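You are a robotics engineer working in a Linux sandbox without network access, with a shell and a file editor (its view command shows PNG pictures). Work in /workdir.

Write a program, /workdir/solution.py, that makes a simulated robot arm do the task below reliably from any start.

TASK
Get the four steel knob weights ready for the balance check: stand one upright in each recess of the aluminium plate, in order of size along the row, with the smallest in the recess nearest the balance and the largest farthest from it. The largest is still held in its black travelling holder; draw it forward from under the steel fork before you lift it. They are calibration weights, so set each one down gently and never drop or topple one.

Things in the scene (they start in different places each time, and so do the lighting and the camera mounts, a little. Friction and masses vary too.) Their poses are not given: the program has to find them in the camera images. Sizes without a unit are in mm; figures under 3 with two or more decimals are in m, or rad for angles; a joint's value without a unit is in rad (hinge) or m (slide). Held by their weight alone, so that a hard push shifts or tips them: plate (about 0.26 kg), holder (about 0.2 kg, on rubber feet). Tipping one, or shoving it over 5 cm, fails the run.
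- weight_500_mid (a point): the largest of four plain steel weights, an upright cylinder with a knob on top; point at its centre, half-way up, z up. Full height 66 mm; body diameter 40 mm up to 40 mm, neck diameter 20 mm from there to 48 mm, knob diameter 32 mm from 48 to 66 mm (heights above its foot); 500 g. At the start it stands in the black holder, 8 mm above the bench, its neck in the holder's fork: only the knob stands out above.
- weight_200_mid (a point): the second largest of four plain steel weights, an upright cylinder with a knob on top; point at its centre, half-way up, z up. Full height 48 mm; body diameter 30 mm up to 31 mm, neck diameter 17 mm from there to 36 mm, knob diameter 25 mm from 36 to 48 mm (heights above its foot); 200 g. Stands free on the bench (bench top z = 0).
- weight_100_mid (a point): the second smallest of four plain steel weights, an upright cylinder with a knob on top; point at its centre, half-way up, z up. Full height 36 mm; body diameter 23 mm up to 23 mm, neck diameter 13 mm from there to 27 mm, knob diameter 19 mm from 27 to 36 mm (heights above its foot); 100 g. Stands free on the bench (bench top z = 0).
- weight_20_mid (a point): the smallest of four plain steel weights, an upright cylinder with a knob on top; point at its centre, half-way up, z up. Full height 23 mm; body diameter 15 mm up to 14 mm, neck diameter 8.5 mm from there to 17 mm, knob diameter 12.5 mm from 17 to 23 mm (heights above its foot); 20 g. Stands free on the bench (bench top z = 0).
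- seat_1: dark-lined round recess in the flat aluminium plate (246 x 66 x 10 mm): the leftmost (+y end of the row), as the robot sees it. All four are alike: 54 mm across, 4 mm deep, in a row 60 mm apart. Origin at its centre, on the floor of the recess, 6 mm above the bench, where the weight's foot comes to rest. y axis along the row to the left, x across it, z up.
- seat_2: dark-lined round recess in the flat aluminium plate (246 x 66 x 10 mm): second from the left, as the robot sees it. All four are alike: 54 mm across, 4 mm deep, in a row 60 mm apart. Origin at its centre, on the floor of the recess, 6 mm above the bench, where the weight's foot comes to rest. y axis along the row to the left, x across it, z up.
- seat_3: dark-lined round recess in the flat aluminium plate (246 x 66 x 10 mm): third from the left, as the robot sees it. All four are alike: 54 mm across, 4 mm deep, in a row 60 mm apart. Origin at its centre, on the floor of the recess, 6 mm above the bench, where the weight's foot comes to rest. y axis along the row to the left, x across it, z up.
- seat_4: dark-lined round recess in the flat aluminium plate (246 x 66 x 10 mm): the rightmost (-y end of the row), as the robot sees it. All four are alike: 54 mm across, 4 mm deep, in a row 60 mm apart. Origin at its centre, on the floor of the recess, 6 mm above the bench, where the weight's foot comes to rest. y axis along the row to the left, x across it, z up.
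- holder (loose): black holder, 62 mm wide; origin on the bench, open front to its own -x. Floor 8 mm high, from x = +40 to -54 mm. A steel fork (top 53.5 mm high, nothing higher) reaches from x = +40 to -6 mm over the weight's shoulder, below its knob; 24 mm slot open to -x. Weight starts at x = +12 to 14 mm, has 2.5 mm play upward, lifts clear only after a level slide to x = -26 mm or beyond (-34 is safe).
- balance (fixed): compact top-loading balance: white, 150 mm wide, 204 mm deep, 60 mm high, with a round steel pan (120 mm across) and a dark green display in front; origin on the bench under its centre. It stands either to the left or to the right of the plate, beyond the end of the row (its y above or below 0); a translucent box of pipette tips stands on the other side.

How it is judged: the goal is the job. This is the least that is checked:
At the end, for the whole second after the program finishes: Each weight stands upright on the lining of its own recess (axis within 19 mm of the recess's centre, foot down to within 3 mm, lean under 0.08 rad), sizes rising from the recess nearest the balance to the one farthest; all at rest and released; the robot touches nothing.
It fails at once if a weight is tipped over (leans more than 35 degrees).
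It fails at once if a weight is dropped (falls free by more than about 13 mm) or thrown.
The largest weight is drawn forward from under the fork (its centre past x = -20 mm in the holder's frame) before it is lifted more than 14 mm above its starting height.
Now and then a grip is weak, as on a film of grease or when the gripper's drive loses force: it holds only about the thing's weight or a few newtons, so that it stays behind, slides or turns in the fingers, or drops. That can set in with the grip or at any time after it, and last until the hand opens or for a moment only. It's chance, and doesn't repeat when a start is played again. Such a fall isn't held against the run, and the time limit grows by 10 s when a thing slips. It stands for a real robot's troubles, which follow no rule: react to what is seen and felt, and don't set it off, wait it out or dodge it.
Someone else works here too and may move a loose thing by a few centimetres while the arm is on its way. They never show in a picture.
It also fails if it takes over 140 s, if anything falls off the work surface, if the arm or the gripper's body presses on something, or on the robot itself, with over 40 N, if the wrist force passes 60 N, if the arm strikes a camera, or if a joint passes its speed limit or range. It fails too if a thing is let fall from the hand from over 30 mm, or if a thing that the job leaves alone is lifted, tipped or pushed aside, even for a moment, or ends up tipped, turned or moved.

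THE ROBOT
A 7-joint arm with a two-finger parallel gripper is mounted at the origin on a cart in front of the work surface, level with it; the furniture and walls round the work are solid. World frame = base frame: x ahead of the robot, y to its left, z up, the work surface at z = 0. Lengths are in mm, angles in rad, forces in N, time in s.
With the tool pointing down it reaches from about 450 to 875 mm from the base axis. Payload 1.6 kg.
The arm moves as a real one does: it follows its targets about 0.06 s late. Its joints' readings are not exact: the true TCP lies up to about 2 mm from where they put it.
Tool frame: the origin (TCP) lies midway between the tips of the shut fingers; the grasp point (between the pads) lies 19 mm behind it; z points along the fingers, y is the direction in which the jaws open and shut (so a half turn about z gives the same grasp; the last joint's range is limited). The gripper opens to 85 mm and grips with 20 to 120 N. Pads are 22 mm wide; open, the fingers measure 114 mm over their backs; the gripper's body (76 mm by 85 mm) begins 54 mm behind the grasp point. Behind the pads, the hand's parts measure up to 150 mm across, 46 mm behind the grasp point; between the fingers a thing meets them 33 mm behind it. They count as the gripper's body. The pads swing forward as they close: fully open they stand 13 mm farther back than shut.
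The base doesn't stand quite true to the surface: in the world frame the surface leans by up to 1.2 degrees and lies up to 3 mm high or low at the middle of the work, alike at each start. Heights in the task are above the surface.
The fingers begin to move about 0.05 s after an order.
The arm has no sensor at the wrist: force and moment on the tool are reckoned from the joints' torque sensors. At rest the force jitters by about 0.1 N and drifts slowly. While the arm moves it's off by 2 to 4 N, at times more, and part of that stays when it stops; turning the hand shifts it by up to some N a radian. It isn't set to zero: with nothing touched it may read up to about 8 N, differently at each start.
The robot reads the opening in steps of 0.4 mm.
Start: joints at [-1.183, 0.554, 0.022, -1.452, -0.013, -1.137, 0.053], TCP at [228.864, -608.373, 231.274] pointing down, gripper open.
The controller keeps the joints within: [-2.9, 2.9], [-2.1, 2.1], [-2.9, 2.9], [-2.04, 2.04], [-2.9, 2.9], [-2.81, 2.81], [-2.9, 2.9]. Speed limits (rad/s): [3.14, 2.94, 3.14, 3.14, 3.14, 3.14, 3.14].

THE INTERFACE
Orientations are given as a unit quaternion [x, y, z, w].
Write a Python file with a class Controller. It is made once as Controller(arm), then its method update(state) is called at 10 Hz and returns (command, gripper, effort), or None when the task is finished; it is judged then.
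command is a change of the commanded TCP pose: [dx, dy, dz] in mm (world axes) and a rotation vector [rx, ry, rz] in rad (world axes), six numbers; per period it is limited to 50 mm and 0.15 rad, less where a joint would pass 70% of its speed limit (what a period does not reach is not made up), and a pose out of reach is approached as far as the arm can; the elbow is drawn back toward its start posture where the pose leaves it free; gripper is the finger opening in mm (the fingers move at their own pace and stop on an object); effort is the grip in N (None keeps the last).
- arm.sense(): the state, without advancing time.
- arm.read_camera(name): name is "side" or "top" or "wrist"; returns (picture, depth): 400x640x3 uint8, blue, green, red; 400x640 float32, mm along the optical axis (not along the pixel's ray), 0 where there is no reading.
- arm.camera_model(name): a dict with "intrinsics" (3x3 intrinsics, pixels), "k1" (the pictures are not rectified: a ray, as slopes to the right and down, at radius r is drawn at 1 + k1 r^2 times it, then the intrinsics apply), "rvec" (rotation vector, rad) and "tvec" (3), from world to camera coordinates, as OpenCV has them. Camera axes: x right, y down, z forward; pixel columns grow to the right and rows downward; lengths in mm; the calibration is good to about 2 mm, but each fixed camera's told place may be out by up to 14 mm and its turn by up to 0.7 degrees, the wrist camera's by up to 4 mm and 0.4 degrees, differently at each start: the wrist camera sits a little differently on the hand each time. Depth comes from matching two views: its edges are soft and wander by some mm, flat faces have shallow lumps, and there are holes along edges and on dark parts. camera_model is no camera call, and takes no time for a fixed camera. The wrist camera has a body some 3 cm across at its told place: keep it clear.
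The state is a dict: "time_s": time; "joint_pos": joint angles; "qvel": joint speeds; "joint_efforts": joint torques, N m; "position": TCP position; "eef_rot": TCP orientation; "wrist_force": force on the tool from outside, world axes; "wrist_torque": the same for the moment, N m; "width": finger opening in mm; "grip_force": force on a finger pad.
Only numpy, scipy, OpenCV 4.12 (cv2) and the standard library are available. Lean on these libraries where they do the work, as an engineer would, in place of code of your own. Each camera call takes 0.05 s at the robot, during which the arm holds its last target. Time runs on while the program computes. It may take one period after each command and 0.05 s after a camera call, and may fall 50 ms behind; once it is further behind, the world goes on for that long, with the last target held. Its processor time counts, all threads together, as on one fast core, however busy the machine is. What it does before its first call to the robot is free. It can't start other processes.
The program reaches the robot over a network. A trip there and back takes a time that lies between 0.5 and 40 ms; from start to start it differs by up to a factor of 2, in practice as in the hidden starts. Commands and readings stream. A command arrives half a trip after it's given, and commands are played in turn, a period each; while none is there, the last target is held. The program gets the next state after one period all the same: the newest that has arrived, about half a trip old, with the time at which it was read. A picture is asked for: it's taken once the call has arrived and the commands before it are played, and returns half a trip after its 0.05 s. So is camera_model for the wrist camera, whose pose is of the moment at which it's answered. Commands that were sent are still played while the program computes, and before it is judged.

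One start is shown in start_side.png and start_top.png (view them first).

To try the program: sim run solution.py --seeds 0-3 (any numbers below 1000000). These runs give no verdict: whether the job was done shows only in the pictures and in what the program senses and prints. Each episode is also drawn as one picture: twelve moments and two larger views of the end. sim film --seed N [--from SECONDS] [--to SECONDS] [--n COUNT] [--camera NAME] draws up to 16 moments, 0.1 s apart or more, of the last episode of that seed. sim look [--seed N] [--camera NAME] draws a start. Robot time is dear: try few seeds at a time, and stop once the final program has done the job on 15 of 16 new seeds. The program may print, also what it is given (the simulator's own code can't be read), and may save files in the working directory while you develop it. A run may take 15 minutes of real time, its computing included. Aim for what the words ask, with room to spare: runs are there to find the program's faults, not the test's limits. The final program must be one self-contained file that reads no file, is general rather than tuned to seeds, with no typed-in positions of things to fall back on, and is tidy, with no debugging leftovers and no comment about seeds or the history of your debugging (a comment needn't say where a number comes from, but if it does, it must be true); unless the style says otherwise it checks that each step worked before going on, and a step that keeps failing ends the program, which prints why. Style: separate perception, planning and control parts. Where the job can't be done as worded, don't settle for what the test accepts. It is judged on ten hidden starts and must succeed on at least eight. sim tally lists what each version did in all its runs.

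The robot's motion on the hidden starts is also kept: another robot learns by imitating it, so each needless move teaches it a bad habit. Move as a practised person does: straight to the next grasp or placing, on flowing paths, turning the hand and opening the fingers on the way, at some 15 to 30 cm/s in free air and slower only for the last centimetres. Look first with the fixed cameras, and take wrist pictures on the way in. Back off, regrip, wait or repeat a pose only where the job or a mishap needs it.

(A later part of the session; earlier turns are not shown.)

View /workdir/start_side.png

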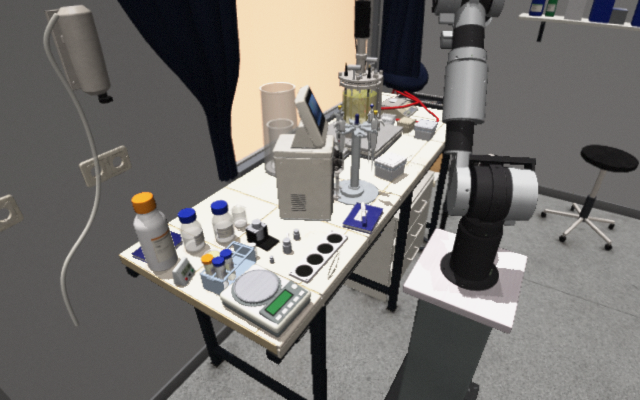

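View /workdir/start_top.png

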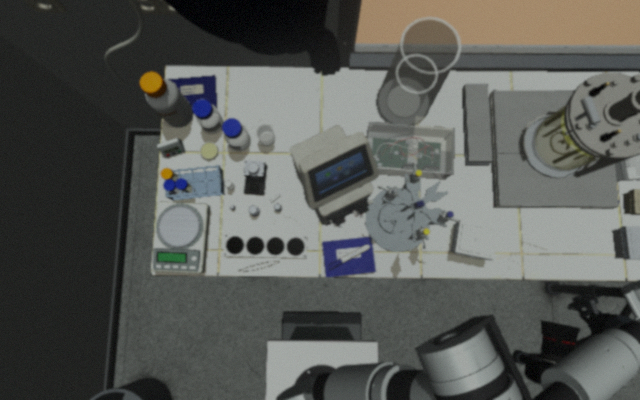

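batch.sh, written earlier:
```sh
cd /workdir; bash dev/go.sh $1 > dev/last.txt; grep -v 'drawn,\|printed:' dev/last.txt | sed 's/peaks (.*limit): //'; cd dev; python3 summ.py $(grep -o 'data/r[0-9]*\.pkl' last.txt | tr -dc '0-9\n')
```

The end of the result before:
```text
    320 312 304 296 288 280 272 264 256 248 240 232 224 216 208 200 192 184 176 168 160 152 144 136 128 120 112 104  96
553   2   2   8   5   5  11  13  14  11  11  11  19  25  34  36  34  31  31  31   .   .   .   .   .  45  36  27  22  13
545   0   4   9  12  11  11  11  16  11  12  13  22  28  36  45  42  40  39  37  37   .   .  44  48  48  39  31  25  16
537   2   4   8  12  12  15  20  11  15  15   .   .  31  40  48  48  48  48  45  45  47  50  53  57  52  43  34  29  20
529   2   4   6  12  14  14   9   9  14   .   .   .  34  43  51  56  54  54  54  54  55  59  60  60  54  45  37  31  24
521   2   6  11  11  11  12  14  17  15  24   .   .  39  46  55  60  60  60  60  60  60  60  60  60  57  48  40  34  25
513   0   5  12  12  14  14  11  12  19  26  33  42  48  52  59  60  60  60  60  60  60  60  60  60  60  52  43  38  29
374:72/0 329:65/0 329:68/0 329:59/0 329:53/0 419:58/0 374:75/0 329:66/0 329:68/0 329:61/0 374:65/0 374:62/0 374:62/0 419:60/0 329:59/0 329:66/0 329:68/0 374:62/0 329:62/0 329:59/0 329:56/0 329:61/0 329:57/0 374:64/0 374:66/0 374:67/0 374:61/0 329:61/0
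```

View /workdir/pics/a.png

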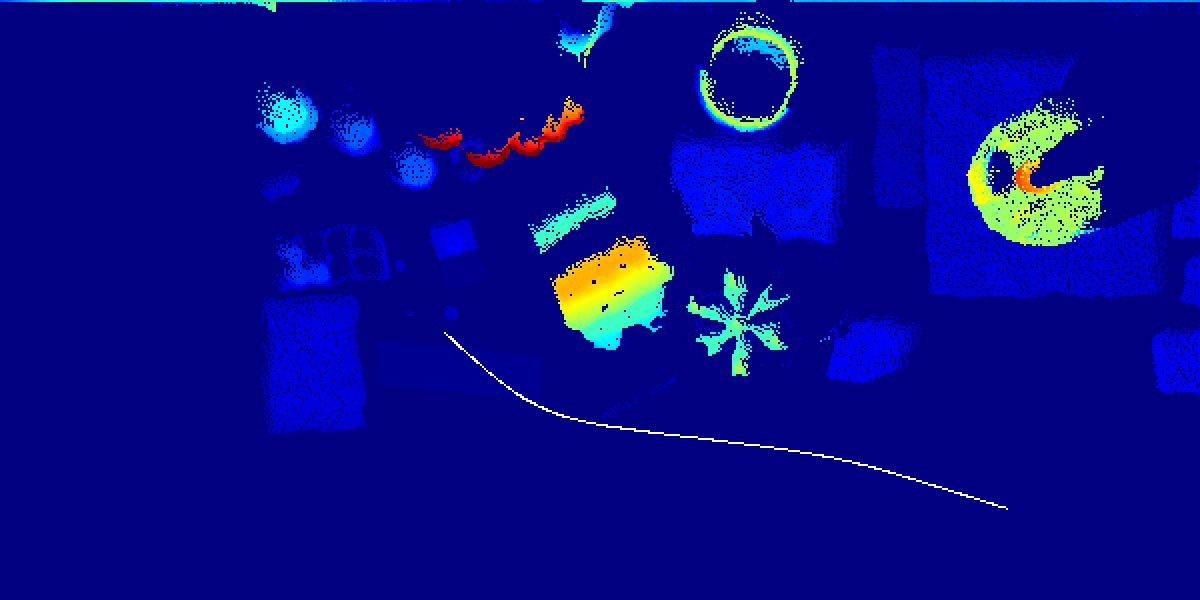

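```bash
cd /workdir && sed -n 1,620p solution.py
```

```bash
cd /workdir && sed -n 620,1200p solution.py
```

```bash
cd /workdir && sim tally; cat dev/batch.sh; cat dev/rec.py; cat dev/tight.py
```

```text
"""Stand four knob weights in the recesses of a plate, the smallest nearest the balance.

The top camera gives the layout and the tall obstacles; the wrist camera measures each thing on
the way in. Every weight is held by its knob, carried low and lowered until it is felt to land.

Parts: catalogue, perception, planning, control. Lengths are in mm, angles in rad, forces in N.
Perception and planning work in the bench frame: x and y as the robot's, z the height above the bench.
"""
import itertools
from collections import Counter
from contextlib import suppress
from dataclasses import dataclass
from functools import cached_property
from typing import NamedTuple

import cv2
import numpy as np
from scipy.ndimage import gaussian_filter1d
from scipy.spatial.transform import Rotation

cv2.setNumThreads(1)


# ======================================================================================
# Catalogue: the things and the hand
# ======================================================================================

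class Weight(NamedTuple):
    name: str
    height: float
    body: float        # diameter
    knob: float        # diameter
    grip_depth: float  # how far below the top the finger tips reach
    effort: float


WEIGHTS = (Weight("20 g", 23, 15, 12.5, 6.5, 25),
           Weight("100 g", 36, 23, 19, 9.5, 40),
           Weight("200 g", 48, 30, 25, 12.5, 55),
           Weight("500 g", 66, 40, 32, 14.5, 80))
LARGEST = WEIGHTS[-1]

PLATE_HALF = (33, 123)
PLATE_TOP = 10
SEAT_OFFSETS = (90, 30, -30, -90)
SEAT_RADIUS = 27
SEAT_FLOOR = 6

HOLDER_HALF_WIDTH = 31
HOLDER_FRONT, FORK_FRONT, HOLDER_BACK = -54, -6, 40
HOLDER_FLOOR = 8
FORK_TOP = 53.5
DRAWN_X = -34          # in the holder's frame: where the weight lifts clear of the fork

FULL_OPENING = 85
PAD_HALF_WIDTH = 11
WRIST_LENGTH = 308     # from the TCP to the arm's wrist joint
SHOULDER_HEIGHT = 281
REACH = (400, 875)     # from the base axis
CAMERA_PLACE = np.array([78.0, -20.0, -143.0])    # in the tool frame, roughly
PERIOD = 0.1
UP = np.array([0.0, 0.0, 1.0])


def pad_setback(opening):
    """How far behind the TCP the finger tips stand: they swing on 57 mm links."""
    shut = -0.103
    return 57 * (np.cos(shut) - np.cos(np.arcsin(opening / 114 + np.sin(shut))))


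def heading(yaw):
    return np.array([np.cos(yaw), np.sin(yaw)])


def wrap(angle):
    return (angle + np.pi) % (2 * np.pi) - np.pi


def at_height(xy, height):
    return np.array([xy[0], xy[1], height], float)


class Placement(NamedTuple):
    """Where a thing lies on the bench."""
    xy: np.ndarray
    yaw: float

    def to_bench(self, x, y):
        return self.xy + x * heading(self.yaw) + y * heading(self.yaw + np.pi / 2)

    def to_own(self, x, y):
        c, s = heading(self.yaw).tolist()
        dx, dy = x - float(self.xy[0]), y - float(self.xy[1])
        return c * dx + s * dy, c * dy - s * dx


class Pose(NamedTuple):
    position: np.ndarray
    rotation: Rotation

    def __mul__(self, other):
        return Pose(self.position + self.rotation.apply(other.position), self.rotation * other.rotation)

    def inverse(self):
        back = self.rotation.inv()
        return Pose(-back.apply(self.position), back)

    def matrix(self):
        return np.c_[self.rotation.as_matrix(), self.position]


def on_plate(x, y, margin=0.0):
    return (abs(x) < PLATE_HALF[0] + margin) & (abs(y) < PLATE_HALF[1] + margin)


def in_recess(x, y):
    along = np.minimum(abs(abs(y) - SEAT_OFFSETS[0]), abs(abs(y) - SEAT_OFFSETS[1]))
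    return x * x + along * along < SEAT_RADIUS ** 2


def on_holder(x, y, margin=0.0, front=HOLDER_FRONT):
    return (x > front - margin) & (x < HOLDER_BACK + margin) & (abs(y) < HOLDER_HALF_WIDTH + margin)


class Mishap(Exception):
    """A step did not work; it may be tried again."""


class WeakGrip(Mishap):
    """The grip has lost its force while the weight is still between the pads."""


class GiveUp(Exception):
    """The job cannot be finished."""


# ======================================================================================
# Perception
# ======================================================================================

class Lens:
    """A camera's optics, for pictures thinned to every `stride`th pixel."""

    def __init__(self, model, stride=1):
        self.stride, self.k1 = stride, model["k1"]
        self.matrix = np.asarray(model["intrinsics"], float) / [[stride], [stride], [1]]

    @cached_property
    def rays(self):
        rows, columns = 400 // self.stride, 640 // self.stride
        pixels = np.dstack(np.meshgrid(np.arange(columns), np.arange(rows))).astype(np.float32)
        slopes = cv2.undistortPoints(pixels.reshape(-1, 1, 2), self.matrix, np.array([self.k1, 0, 0, 0]))
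        return np.dstack([slopes.reshape(rows, columns, 2), np.ones((rows, columns), np.float32)])

    def thinned(self, image):
        return np.ascontiguousarray(image[::self.stride, ::self.stride])

    def sample(self, image, points, outside):
        """Values of an image where a grid of points (rows x columns x 3, camera frame) is drawn."""
        x, y, z = cv2.split(points)
        x, y = x / z, y / z
        scale = np.maximum(1 + self.k1 * (x * x + y * y), 0.85)
        u = x * scale * self.matrix[0, 0] + self.matrix[0, 2]
        v = y * scale * self.matrix[1, 1] + self.matrix[1, 2]
        return cv2.remap(image, u.astype(np.float32), v.astype(np.float32), cv2.INTER_LINEAR,
                         borderValue=outside)


def camera_pose(model):
    return Pose(np.asarray(model["tvec"], float).ravel(), Rotation.from_rotvec(np.ravel(model["rvec"]))).inverse()


def log_brightness(picture):
    return np.log(cv2.cvtColor(picture, cv2.COLOR_BGR2GRAY).astype(np.float32) + 8)


def calibrate_mount(lens, picture, mount):
    """Correct the wrist camera's told place on the hand from the outline of the fully open pads."""
    half, tip = FULL_OPENING / 2, -pad_setback(FULL_OPENING)
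    edge, outward = [], []
    for side in (-1, 1):
        edge += [(x, side * half, tip) for x in np.linspace(-7, 6, 12)]
        edge += [(-10.7, side * half, tip - z) for z in np.linspace(5, 24, 12)]
        edge += [(9.0, side * (half + y), tip - 0.6) for y in np.linspace(1, 6, 6)]
        outward += [(0, -side, 0)] * 24 + [(1, 0, 0)] * 6
    edge, outward = np.array(edge), np.array(outward, float)
    image = cv2.GaussianBlur(log_brightness(picture), (0, 0), 0.7)
    to_camera = mount.inverse().matrix()
    shift = np.zeros(3)
    for step, count, gap in ((1.0, 5, 0.8), (0.4, 3, 0.5), (0.15, 3, 0.3)):
        shifts = shift + step * np.array(list(itertools.product(range(-count, count + 1), repeat=3)))
        outer, inner = (lens.sample(image, cv2.transform(shifts[:, None] + edge + d * outward, to_camera), 0)
                        for d in (gap, -gap))
        contrast = np.minimum(outer - inner, 1.0).mean(axis=1)
        shift = shifts[contrast.argmax()]
    if contrast.max() < 0.3:
        raise GiveUp("the finger pads cannot be made out in the wrist picture")
    return Pose(mount.position - shift, mount.rotation)


class View:
    """One picture with its points in the bench frame. `tool` is the hand's pose, for wrist pictures."""

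    def __init__(self, lens, picture, depth, camera, tool=None):
        picture, depth = lens.thinned(picture), lens.thinned(depth)
        self.lens, self.picture, self.camera, self.tool = lens, picture, camera, tool
        self.brightness = log_brightness(picture)
        self.camera_points = lens.rays * depth[..., None]
        self.read = depth > 0
        self.hand = np.zeros(depth.shape, bool)
        if tool is not None:
            near = cv2.transform(self.camera_points, (tool.inverse() * camera).matrix())
            fingers = cv2.inRange(near, (-17, -80, -60), (17, 80, 2))
            body = cv2.inRange(near, (-42, -80, -200), (42, 80, -58))
            self.hand = cv2.dilate((fingers | body) & self.read, np.ones((7, 7), np.uint8)) > 0
        self.valid = self.read & ~self.hand
        # Solid points: neither stray readings nor the smear behind a soft depth edge.
        typical = cv2.medianBlur(np.where(self.read, depth, np.float32(1e4)), 3)
        nearest = cv2.erode(typical, np.ones((5, 5), np.uint8))
        self.solid = self.valid & (depth > 0.985 * typical) & (depth < 1.04 * nearest)

    def measure_bench(self, bench, centre, radius, tolerances, tilt):
        """Refit the bench's pose to the points round `centre`; its tilt too if asked."""
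        sparse = (slice(None, None, 4 // self.lens.stride),) * 2
        points = cv2.transform(self.camera_points[sparse], (bench.inverse() * self.camera).matrix())
        points = points[self.valid[sparse]].astype(float)
        points = points[(np.hypot(*(points[:, :2] - centre).T) < radius) & (abs(points[:, 2]) < 40)]
        if len(points) < 100:
            return bench
        counts, edges = np.histogram(points[:, 2], bins=np.arange(-40, 41, 1.0))
        counts = np.convolve(counts, np.ones(3), "same")
        lowest_level = edges[np.flatnonzero(counts > 0.4 * counts.max())[0]] + 1
        terms = np.c_[np.ones(len(points)), (points[:, :2] - centre) * tilt]
        plane = np.array([lowest_level, 0, 0])
        for tolerance in tolerances:
            near = abs(terms @ plane - points[:, 2]) < tolerance
            plane = np.linalg.lstsq(terms[near], points[near, 2], rcond=None)[0]
        offset = (plane[0] - plane[1:] @ centre) * UP
        return bench * Pose(offset, Rotation.from_rotvec([plane[2], -plane[1], 0]))

    def level(self, bench):
        """Express the view in a bench frame."""
        self.bench = bench
        camera = bench.inverse() * self.camera
        self.to_camera = camera.inverse().matrix()
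        self.points = cv2.transform(self.camera_points, camera.matrix())
        self.heights = np.where(self.valid, self.points[..., 2], np.float32(-99))
        self.hides_floor = ((self.heights > 20) | self.hand).astype(np.float32)

    def sample(self, image, x, y, height, outside):
        points = np.dstack([x, y, np.full_like(x, height)])
        return self.lens.sample(image, cv2.transform(points, self.to_camera), outside)

    def darkness(self, x, y, height, cell):
        """On a level grid: +1 where low things are black, -1 where they are not, 0 where hidden."""
        hidden = self.sample(self.hides_floor, x, y, height, 1) > 0.1
        if hidden.all():
            return np.zeros_like(x)
        image = self.sample(self.brightness, x, y, height, 0)
        image[hidden] = np.percentile(image[~hidden], 70)
        around = cv2.morphologyEx(image, cv2.MORPH_CLOSE, np.ones((int(76 / cell) | 1,) * 2, np.uint8))
        return np.where(hidden, np.float32(0), np.clip((around - image - 0.75) / 0.4, -1, 1))

    def shows_bare(self, top):
        """Whether the camera looks through a point where a weight's top should be."""
        x, y = square_grid(top[:2], 3, 1)
        seen = self.sample(self.heights, x, y, top[2], -99)
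        return np.mean((seen > -6) & (seen < top[2] - 6)) > 0.8


def square_grid(centre, half, cell):
    steps = np.arange(-int(half / cell), int(half / cell) + 1) * cell
    return np.meshgrid(np.float32(centre[0] + steps), np.float32(centre[1] + steps), indexing="ij")


def match_pattern(evidence, pattern, size, guess, span, turns, cell, trust=0.0):
    """Best placement of a pattern within `span` and `turns` of a guess, and its score (mm2 of agreement).

    `evidence(x, y, cell)` and `pattern(x, y)` give matching lists of layers; `size` is the pattern's radius.
    Each mm away from the guess costs `trust`.
    """
    x, y = square_grid((0, 0), size, cell)
    steps = int(span / cell)
    layers = evidence(*square_grid(guess.xy, (len(x) // 2 + steps + 0.5) * cell, cell), cell)
    dx, dy = square_grid((0, 0), (steps + 0.5) * cell, cell)
    best = (guess, -np.inf)
    for turn in turns:
        shapes = pattern(*Placement(np.zeros(2), guess.yaw + turn).to_own(x, y))
        score = cell ** 2 * sum(cv2.matchTemplate(np.float32(layer), np.float32(shape), cv2.TM_CCORR)
                                for layer, shape in zip(layers, shapes))
        score -= trust * (np.hypot(dx, dy) + 2 * size * abs(turn))
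        peak = np.unravel_index(score.argmax(), score.shape)
        if score[peak] > best[1]:
            best = Placement(guess.xy + np.array([dx[peak], dy[peak]]), guess.yaw + turn), score[peak]
    return best


def plate_pattern(x, y):
    recess = in_recess(x, y)
    return [recess, on_plate(x, y) & ~recess]


def holder_pattern(x, y):
    floor = 2.0 * on_holder(x, y) - on_holder(x, y, 10)
    head = 1.5 * on_holder(x, y, front=FORK_FRONT) - 0.5 * on_holder(x, y, 16)
    return [floor, head]


def find_plate(view, guess, span, turns, trust=0.0):
    """The plate's placement, its score, and by how much that beats the guess's."""
    def evidence(x, y, cell):
        dark = view.darkness(x, y, (SEAT_FLOOR + PLATE_TOP) / 2, cell)
        raised = np.clip(view.sample(view.heights, x, y, PLATE_TOP, -99) / 3 - 1.5, -1, 1) * (dark != 0)
        return [dark, 0.5 * raised - np.maximum(dark, 0)]

    plate, _ = match_pattern(evidence, plate_pattern, 132, guess, span, turns, 5, trust)
    plate, score = match_pattern(evidence, plate_pattern, 132, plate, 6, np.linspace(-0.04, 0.04, 5), 2, trust)
    return plate, score, score - match_pattern(evidence, plate_pattern, 132, guess, 0, [0], 2)[1]


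def find_holder(view, guess, span, turns, trust=0.0):
    """The holder's placement and its score, from its black floor and the raised fork."""
    def evidence(x, y, cell):
        seen = view.sample(view.heights, x, y, FORK_TOP, -99)
        level_with_fork = (seen > FORK_TOP - 12) & (seen < HOLDER_FLOOR + LARGEST.height + 10)
        head = np.where(seen < -20, 0, np.where(level_with_fork, 1, -1))
        return [view.darkness(x, y, HOLDER_FLOOR / 2, cell), 0.5 * head]

    holder, _ = match_pattern(evidence, holder_pattern, 84, guess, span, turns, 5, trust)
    return match_pattern(evidence, holder_pattern, 84, Placement(holder.xy, floor_edge_yaw(view, holder)), 6, [0], 2)


def floor_edge_yaw(view, holder):
    """The holder's yaw, refined by the direction of the edges of its black floor."""
    x, y = square_grid(holder.to_bench(-30, 0), 55, 1.5)
    darkness = view.darkness(x, y, HOLDER_FLOOR / 2, 1.5)
    seen = cv2.erode(np.uint8(darkness != 0), np.ones((9, 9), np.uint8)) > 0
    darkness = cv2.GaussianBlur(darkness, (0, 0), 1.5)
    slope = cv2.Scharr(darkness, -1, 0, 1) + 1j * cv2.Scharr(darkness, -1, 1, 0)
    own_x, own_y = holder.to_own(x, y)
    slope = slope[seen & on_holder(own_x, own_y, 8) & ~on_holder(own_x, own_y, -8) & (own_x < FORK_FRONT - 5)]
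    yaw = holder.yaw
    for tolerance in (0.3, 0.2, 0.15):
        turn = wrap(4 * (np.angle(slope) - yaw)) / 4
        strength = abs(slope) ** 2 * (abs(turn) < tolerance)
        yaw += (turn @ strength) / (strength.sum() + 100)
    return yaw


def find_balance(view):
    """Position of the balance's display: the largest deep green patch at the balance's height."""
    blue, green, red = cv2.split(view.picture.astype(np.float32))
    mask = (green > 1.35 * np.maximum(red, blue) + 4) & (view.heights > 25) & (view.heights < 80)
    count, labels, stats, _ = cv2.connectedComponentsWithStats(mask.astype(np.uint8))
    areas = stats[1:, cv2.CC_STAT_AREA]
    if count < 2 or areas.max() < 30:
        raise Mishap("the balance is not in the top picture")
    return view.points[labels == 1 + areas.argmax()][:, :2].mean(axis=0)


class Sighting(NamedTuple):
    foot: np.ndarray
    whole: bool     # the knob's top was seen in full
    misfit: float


def find_knobs(view, weight, support):
    """Flat discs with the size of a weight's knob, at its height above whatever lies below them."""
    taller = cv2.dilate(np.uint8(view.heights > weight.height + PLATE_TOP + 8), np.ones((5, 5), np.uint8))
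    heights = np.where(taller, np.float32(0), view.heights)
    hidden = cv2.dilate(taller | view.hand, np.ones((3, 3), np.uint8))
    hidden[[0, -1]] = hidden[:, [0, -1]] = 1
    found = []
    for base in (0, SEAT_FLOOR):
        above = (heights > base + weight.height - 4).astype(np.uint8)
        for outline in cv2.findContours(above, cv2.RETR_EXTERNAL, cv2.CHAIN_APPROX_SIMPLE)[0]:
            left, upper, columns, rows = cv2.boundingRect(outline)
            if min(columns, rows) < 4 or max(columns, rows) > 80:
                continue
            window = np.s_[upper:upper + rows, left:left + columns]
            blob = np.zeros((rows, columns), np.uint8)
            cv2.drawContours(blob, [outline], -1, 1, cv2.FILLED, offset=(-left, -upper))
            points = view.points[window][(blob & above[window]) > 0]
            ranked = np.sort(points[:, 2])
            top = ranked[(np.searchsorted(ranked, ranked[int(0.9 * len(ranked))] - 2) + len(ranked)) // 2]
            if not 0 < top - weight.height + 3 < PLATE_TOP + 6:
                continue
            disc = cv2.moments(cv2.convexHull(np.ascontiguousarray(points[points[:, 2] > top - 2.5, :2])))
            if disc["m00"] < 20:
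                continue
            xy = np.array([disc["m10"], disc["m01"]]) / disc["m00"]
            blur = 0.008 * (view.camera.position[2] - top)    # soft depth edges make a disc look smaller
            size_error = 2 * np.sqrt(disc["m00"] / np.pi) + blur - weight.knob
            height_error = top - weight.height - support(xy)
            oblong = np.hypot(disc["mu20"] - disc["mu02"], 2 * disc["mu11"]) / (disc["mu20"] + disc["mu02"])
            whole = not (hidden[window] & blob).any() or size_error > -0.08 * weight.knob
            slack = 2 + 0.7 * blur
            smallest, most_oblong = (-slack, 0.5) if whole else (-max(0.22 * weight.knob, slack), 0.6)
            if abs(height_error) < 3 and smallest < size_error < slack and oblong < most_oblong:
                found.append(Sighting(at_height(xy, support(xy)), whole, abs(size_error) + abs(height_error)))
    return found


def held_top(view, weight):
    """Height of the knob's top between the pads above the TCP, or None if it is not there."""
    tool = view.bench.inverse() * view.tool
    offsets = view.points[view.read] - np.float32(tool.position)
    offsets = offsets[(abs(offsets[:, 2] - weight.grip_depth / 2) < weight.grip_depth / 2 + 4)]
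    offsets = offsets[np.hypot(offsets[:, 0], offsets[:, 1]) < 0.27 * weight.knob]
    return float(np.median(offsets[:, 2])) if len(offsets) > 8 else None


class HeightMap:
    """Height of whatever stands on each cell of the space in front of the robot."""
    CELL = 3.0
    CORNER = np.array([90.0, -900.0])
    SHAPE = (300, 600)

    def __init__(self):
        self.heights = np.zeros(self.SHAPE, np.float32)

    @classmethod
    def cells(cls, points):
        """Indices of the cells under points; those beyond the map fall on its border."""
        index = ((points[..., :2] - cls.CORNER) / cls.CELL).astype(int)
        return np.clip(index[..., 0], 0, cls.SHAPE[0] - 1), np.clip(index[..., 1], 0, cls.SHAPE[1] - 1)

    def add(self, points):
        np.maximum.at(self.heights, self.cells(points), points[:, 2])

    def paint(self, placement, radius, region, height):
        """Set the cells for which `region(x, y)` holds in the placement's own frame."""
        (i0, i1), (j0, j1) = self.cells(placement.xy + np.array([[-radius], [radius + self.CELL]]))
        i, j = np.mgrid[i0:i1, j0:j1] + 0.5
        own = placement.to_own(self.CORNER[0] + i * self.CELL, self.CORNER[1] + j * self.CELL)
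        self.heights[i0:i1, j0:j1][region(*own)] = height

    def paint_disc(self, xy, radius, height):
        self.paint(Placement(xy, 0), radius, lambda x, y: np.hypot(x, y) < radius, height)


class Scene:
    """What is known about the bench and the things on it."""
    TALL = 85   # no part of the job stands higher

    def __init__(self, view, tcp):
        """First survey, from the top camera; `tcp` tells which points belong to the arm."""
        centre = np.array([np.mean(REACH), 0.0])
        self.bench = view.measure_bench(Pose(np.zeros(3), Rotation.identity()), centre, 550,
                                        (12, 10, 8, 6, 5, 4, 4), tilt=True)
        view.level(self.bench)
        self.plate, plate_score, _ = find_plate(view, Placement(centre, 0), 380, np.linspace(-1.5, 1.5, 31))
        self.holder, holder_score = find_holder(view, self.plate, 330, np.linspace(-np.pi, np.pi, 29))
        if plate_score < 3500 or holder_score < 2000:
            raise Mishap("the plate or the holder is not in the top picture")
        balance = find_balance(view)
        offsets = sorted(SEAT_OFFSETS, key=lambda y: np.linalg.norm(self.plate.to_bench(0, y) - balance))
        self.seat_offsets = dict(zip(WEIGHTS, offsets))

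        points = view.points[view.solid & (view.heights > 30)]
        along, across = Placement(np.zeros(2), np.arctan2(tcp[1], tcp[0])).to_own(points[:, 0], points[:, 1])
        arm = (abs(across) < 250) & (along < np.hypot(*tcp[:2]) + 250)
        self.top_points = points[~arm]
        self._map_top_points(np.zeros(2))
        self.clutter = HeightMap()    # the scenery as the wrist camera has seen it
        self.aligned = False    # whether the top camera's findings have been moved onto the wrist camera's
        self.feet = {}          # weight -> where its foot stands; absent if lost or in the hand
        self.sightings = {}     # those of the latest picture

    def seat(self, weight):
        return at_height(self.plate.to_bench(0, self.seat_offsets[weight]), SEAT_FLOOR)

    def seated(self, weight):
        foot = self.feet.get(weight)
        tolerance = min(10, SEAT_RADIUS - weight.body / 2)
        return foot is not None and np.linalg.norm(foot - self.seat(weight)) < tolerance

    def support(self, xy):
        """Height of the surface on which a weight at `xy` would stand."""
        x, y = self.plate.to_own(*xy)
        if on_plate(x, y):
            return SEAT_FLOOR if in_recess(x, y) else PLATE_TOP
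        return HOLDER_FLOOR if on_holder(*self.holder.to_own(*xy)) else 0

    def can_stand(self, weight, xy):
        """Whether there is level, free ground for a weight at `xy`."""
        rim = [heading(angle) * weight.body / 2 for angle in np.linspace(0, 2 * np.pi, 12, endpoint=False)]
        ground = self.support(xy)
        return (all(self.support(xy + 1.2 * r) <= ground == self.support(xy + 0.6 * r) for r in rim)
                and not self.clutter.heights[HeightMap.cells(xy + np.array(rim) * [[[1.2]], [[0.5]]])].any()
                and all(np.linalg.norm(foot[:2] - xy) > (weight.body + other.body) / 2 + 10
                        for other, foot in self.feet.items()))

    def draw_needed(self, weight):
        """The level slide that brings a weight out from under the fork; zero if it is free."""
        x, y = self.holder.to_own(*self.feet[weight][:2])
        distance = max(x - DRAWN_X, 0) if weight is LARGEST and on_holder(x, y) else 0
        return at_height(-distance * heading(self.holder.yaw), 0)

    def update(self, view, wide=False, held=None):
        """Take in a wrist picture. A wide one also gives the bench's tilt."""
        below = view.tool.position[:2]
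        self.bench = view.measure_bench(self.bench, below, 220 if wide else 110,
                                        (5, 3, 2, 1.5, 1.5) if wide else (2, 1.5), tilt=wide)
        view.level(self.bench)
        self._track_plate(view, wide)
        if wide or np.linalg.norm(self.holder.xy - below) < 70 and held is None:
            holder, score = find_holder(view, self.holder, 60, np.linspace(-0.4, 0.4, 5), trust=4)
            if score > 1500:
                self.holder = holder
        self._track_weights(view, held)
        points = view.points[view.solid]
        self.clutter.add(points[points[:, 2] > 4])
        self.rough.heights[self.rough.cells(points)] = 0
        self._erase_known_things(below if held else None, held)

    def _map_top_points(self, shift):
        """Map the top camera's points. Those of low things stand only until the wrist camera has seen the spot."""
        points = self.top_points + np.float32(at_height(shift, 0))
        self.tall, self.rough = HeightMap(), HeightMap()
        self.tall.add(points[points[:, 2] > self.TALL])
        self.rough.add(points[points[:, 2] <= self.TALL])

    def _track_plate(self, view, wide):
        """A close picture shows only part of the plate: it overrules what is known only if clearly better."""
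        plate, score, gain = find_plate(view, self.plate, 65 if wide else 40, np.linspace(-0.2, 0.2, 5), trust=8)
        if score < 800 or not wide and gain < 200 + 0.15 * score:
            return
        if not self.aligned:
            shift = plate.xy - self.plate.xy    # the top camera's error
            self._map_top_points(shift)
            self.holder = Placement(self.holder.xy + shift, self.holder.yaw)
            self.aligned = True
        for weight in [w for w in self.feet if self.seated(w)]:
            own = self.plate.to_own(*self.feet[weight][:2])
            self.feet[weight] = at_height(plate.to_bench(*own), SEAT_FLOOR)
        self.plate = plate

    def _track_weights(self, view, held):
        self.sightings = {}
        for weight in WEIGHTS:
            if weight is held:
                continue
            known = self.feet.get(weight)
            gone = known is None or view.shows_bare(known + weight.height * UP)
            found = [s for s in find_knobs(view, weight, self.support)
                     if gone or s.whole and np.linalg.norm(s.foot - known) < 70]
            if found:
                self.sightings[weight] = min(found, key=lambda s: s.misfit + 5 * (not s.whole))
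                self.feet[weight] = self.sightings[weight].foot
            elif gone:
                self.feet.pop(weight, None)

    def _erase_known_things(self, hand_xy, held):
        """Keep the maps for the scenery alone: the job's things are drawn in where they are at the time."""
        spots = [(w, foot[:2]) for w, foot in self.feet.items()] + ([(held, hand_xy)] if held else [])
        for layer, margin in ((self.clutter, 6), (self.rough, 14)):
            layer.paint(self.plate, 145, lambda x, y: on_plate(x, y, margin), 0)
            layer.paint(self.holder, 90, lambda x, y: on_holder(x, y, margin), 0)
            for weight, xy in spots:
                layer.paint_disc(xy, weight.body / 2 + margin, 0)

    def obstacles(self, without=None):
        things = HeightMap()
        things.paint(self.plate, 140, on_plate, PLATE_TOP)
        things.paint(self.holder, 80, on_holder, HOLDER_FLOOR)
        things.paint(self.holder, 80, lambda x, y: on_holder(x, y, front=FORK_FRONT), FORK_TOP)
        for weight, foot in self.feet.items():
            if weight is not without:
                things.paint_disc(foot[:2], weight.body / 2 + 1, foot[2] + weight.height)
        for layer in (self.tall, self.rough, self.clutter):
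            np.maximum(things.heights, layer.heights, out=things.heights)
        return things


# ======================================================================================
# Planning
# ======================================================================================

LEAN = 0.28            # the hand leans toward its camera's side, which keeps the wrist out and clear
WRIST_RADIUS = 500     # with the wrist nearer to the shoulder than this, the elbow has to swing aside
JAW_MARGIN = 7         # between each open pad and the knob
HOVERS = np.array([28, 55, 85])    # finger tips above a knob when it is measured for the last time
LEAST_ROOM = 3         # round the open hand, for it to come down on a weight
LOOK_HEIGHT = 115      # of the TCP, for a look at what is below the hand
SURVEY_HEIGHT = 235
SEAT_HOVER = 11        # foot above the recess's floor when the recess is measured for the last time
DRAW_SPEED = 75
TURN_RATE = 1.25
ACCELERATION = 600


def hand_rotation(yaw, lean=LEAN):
    """Hand pointing down with its camera toward `yaw`. It leans about the jaws' axis: the pads stay upright."""
    return Rotation.from_euler("ZYX", np.stack(np.broadcast_arrays(yaw, lean, np.pi), axis=-1))


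def hand_yaw(pose):
    return wrap(pose.rotation.as_euler("ZYX")[0] - np.pi / 2) + np.pi / 2


def opening_for(weight):
    return weight.knob + 2 * JAW_MARGIN


def hand_outline(opening, fine=False):
    """Points on the outside of the fingers, the gripper, its camera and the wrist, in the tool frame."""
    half, back, span = opening / 2, pad_setback(opening), 64 + 11 * opening / FULL_OPENING
    finger = np.array([(PAD_HALF_WIDTH, half, -back), (PAD_HALF_WIDTH, half + 7.5, -back),
                       (9, half + 14.5, -back - 10), (13, half + 14.5, -back - 36), (14, half + 30, -back - 44),
                       (14, min(half + 38, span), -back - 55), (14, span, -85)])
    rows = np.vstack([resample(finger, 28) if fine else finger,
                      [(38, 42, -73), (38, 21, -73), (38, 0, -73), (45, 45, -160), (50, 50, -WRIST_LENGTH)]])
    mirrors = [(k, side, 1) for k in np.linspace(-1, 1, 5 if fine else 3) for side in (-1, 1)]
    camera = CAMERA_PLACE + [(dx, dy, 20) for dx in (-20, 0, 20) for dy in (-20, 0, 20)]
    return np.vstack([(rows[:, None] * mirrors).reshape(-1, 3), camera])


def room_around(obstacles, points, headroom):
    """Level distance from each point to the nearest thing that reaches to within `headroom` below it."""
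```

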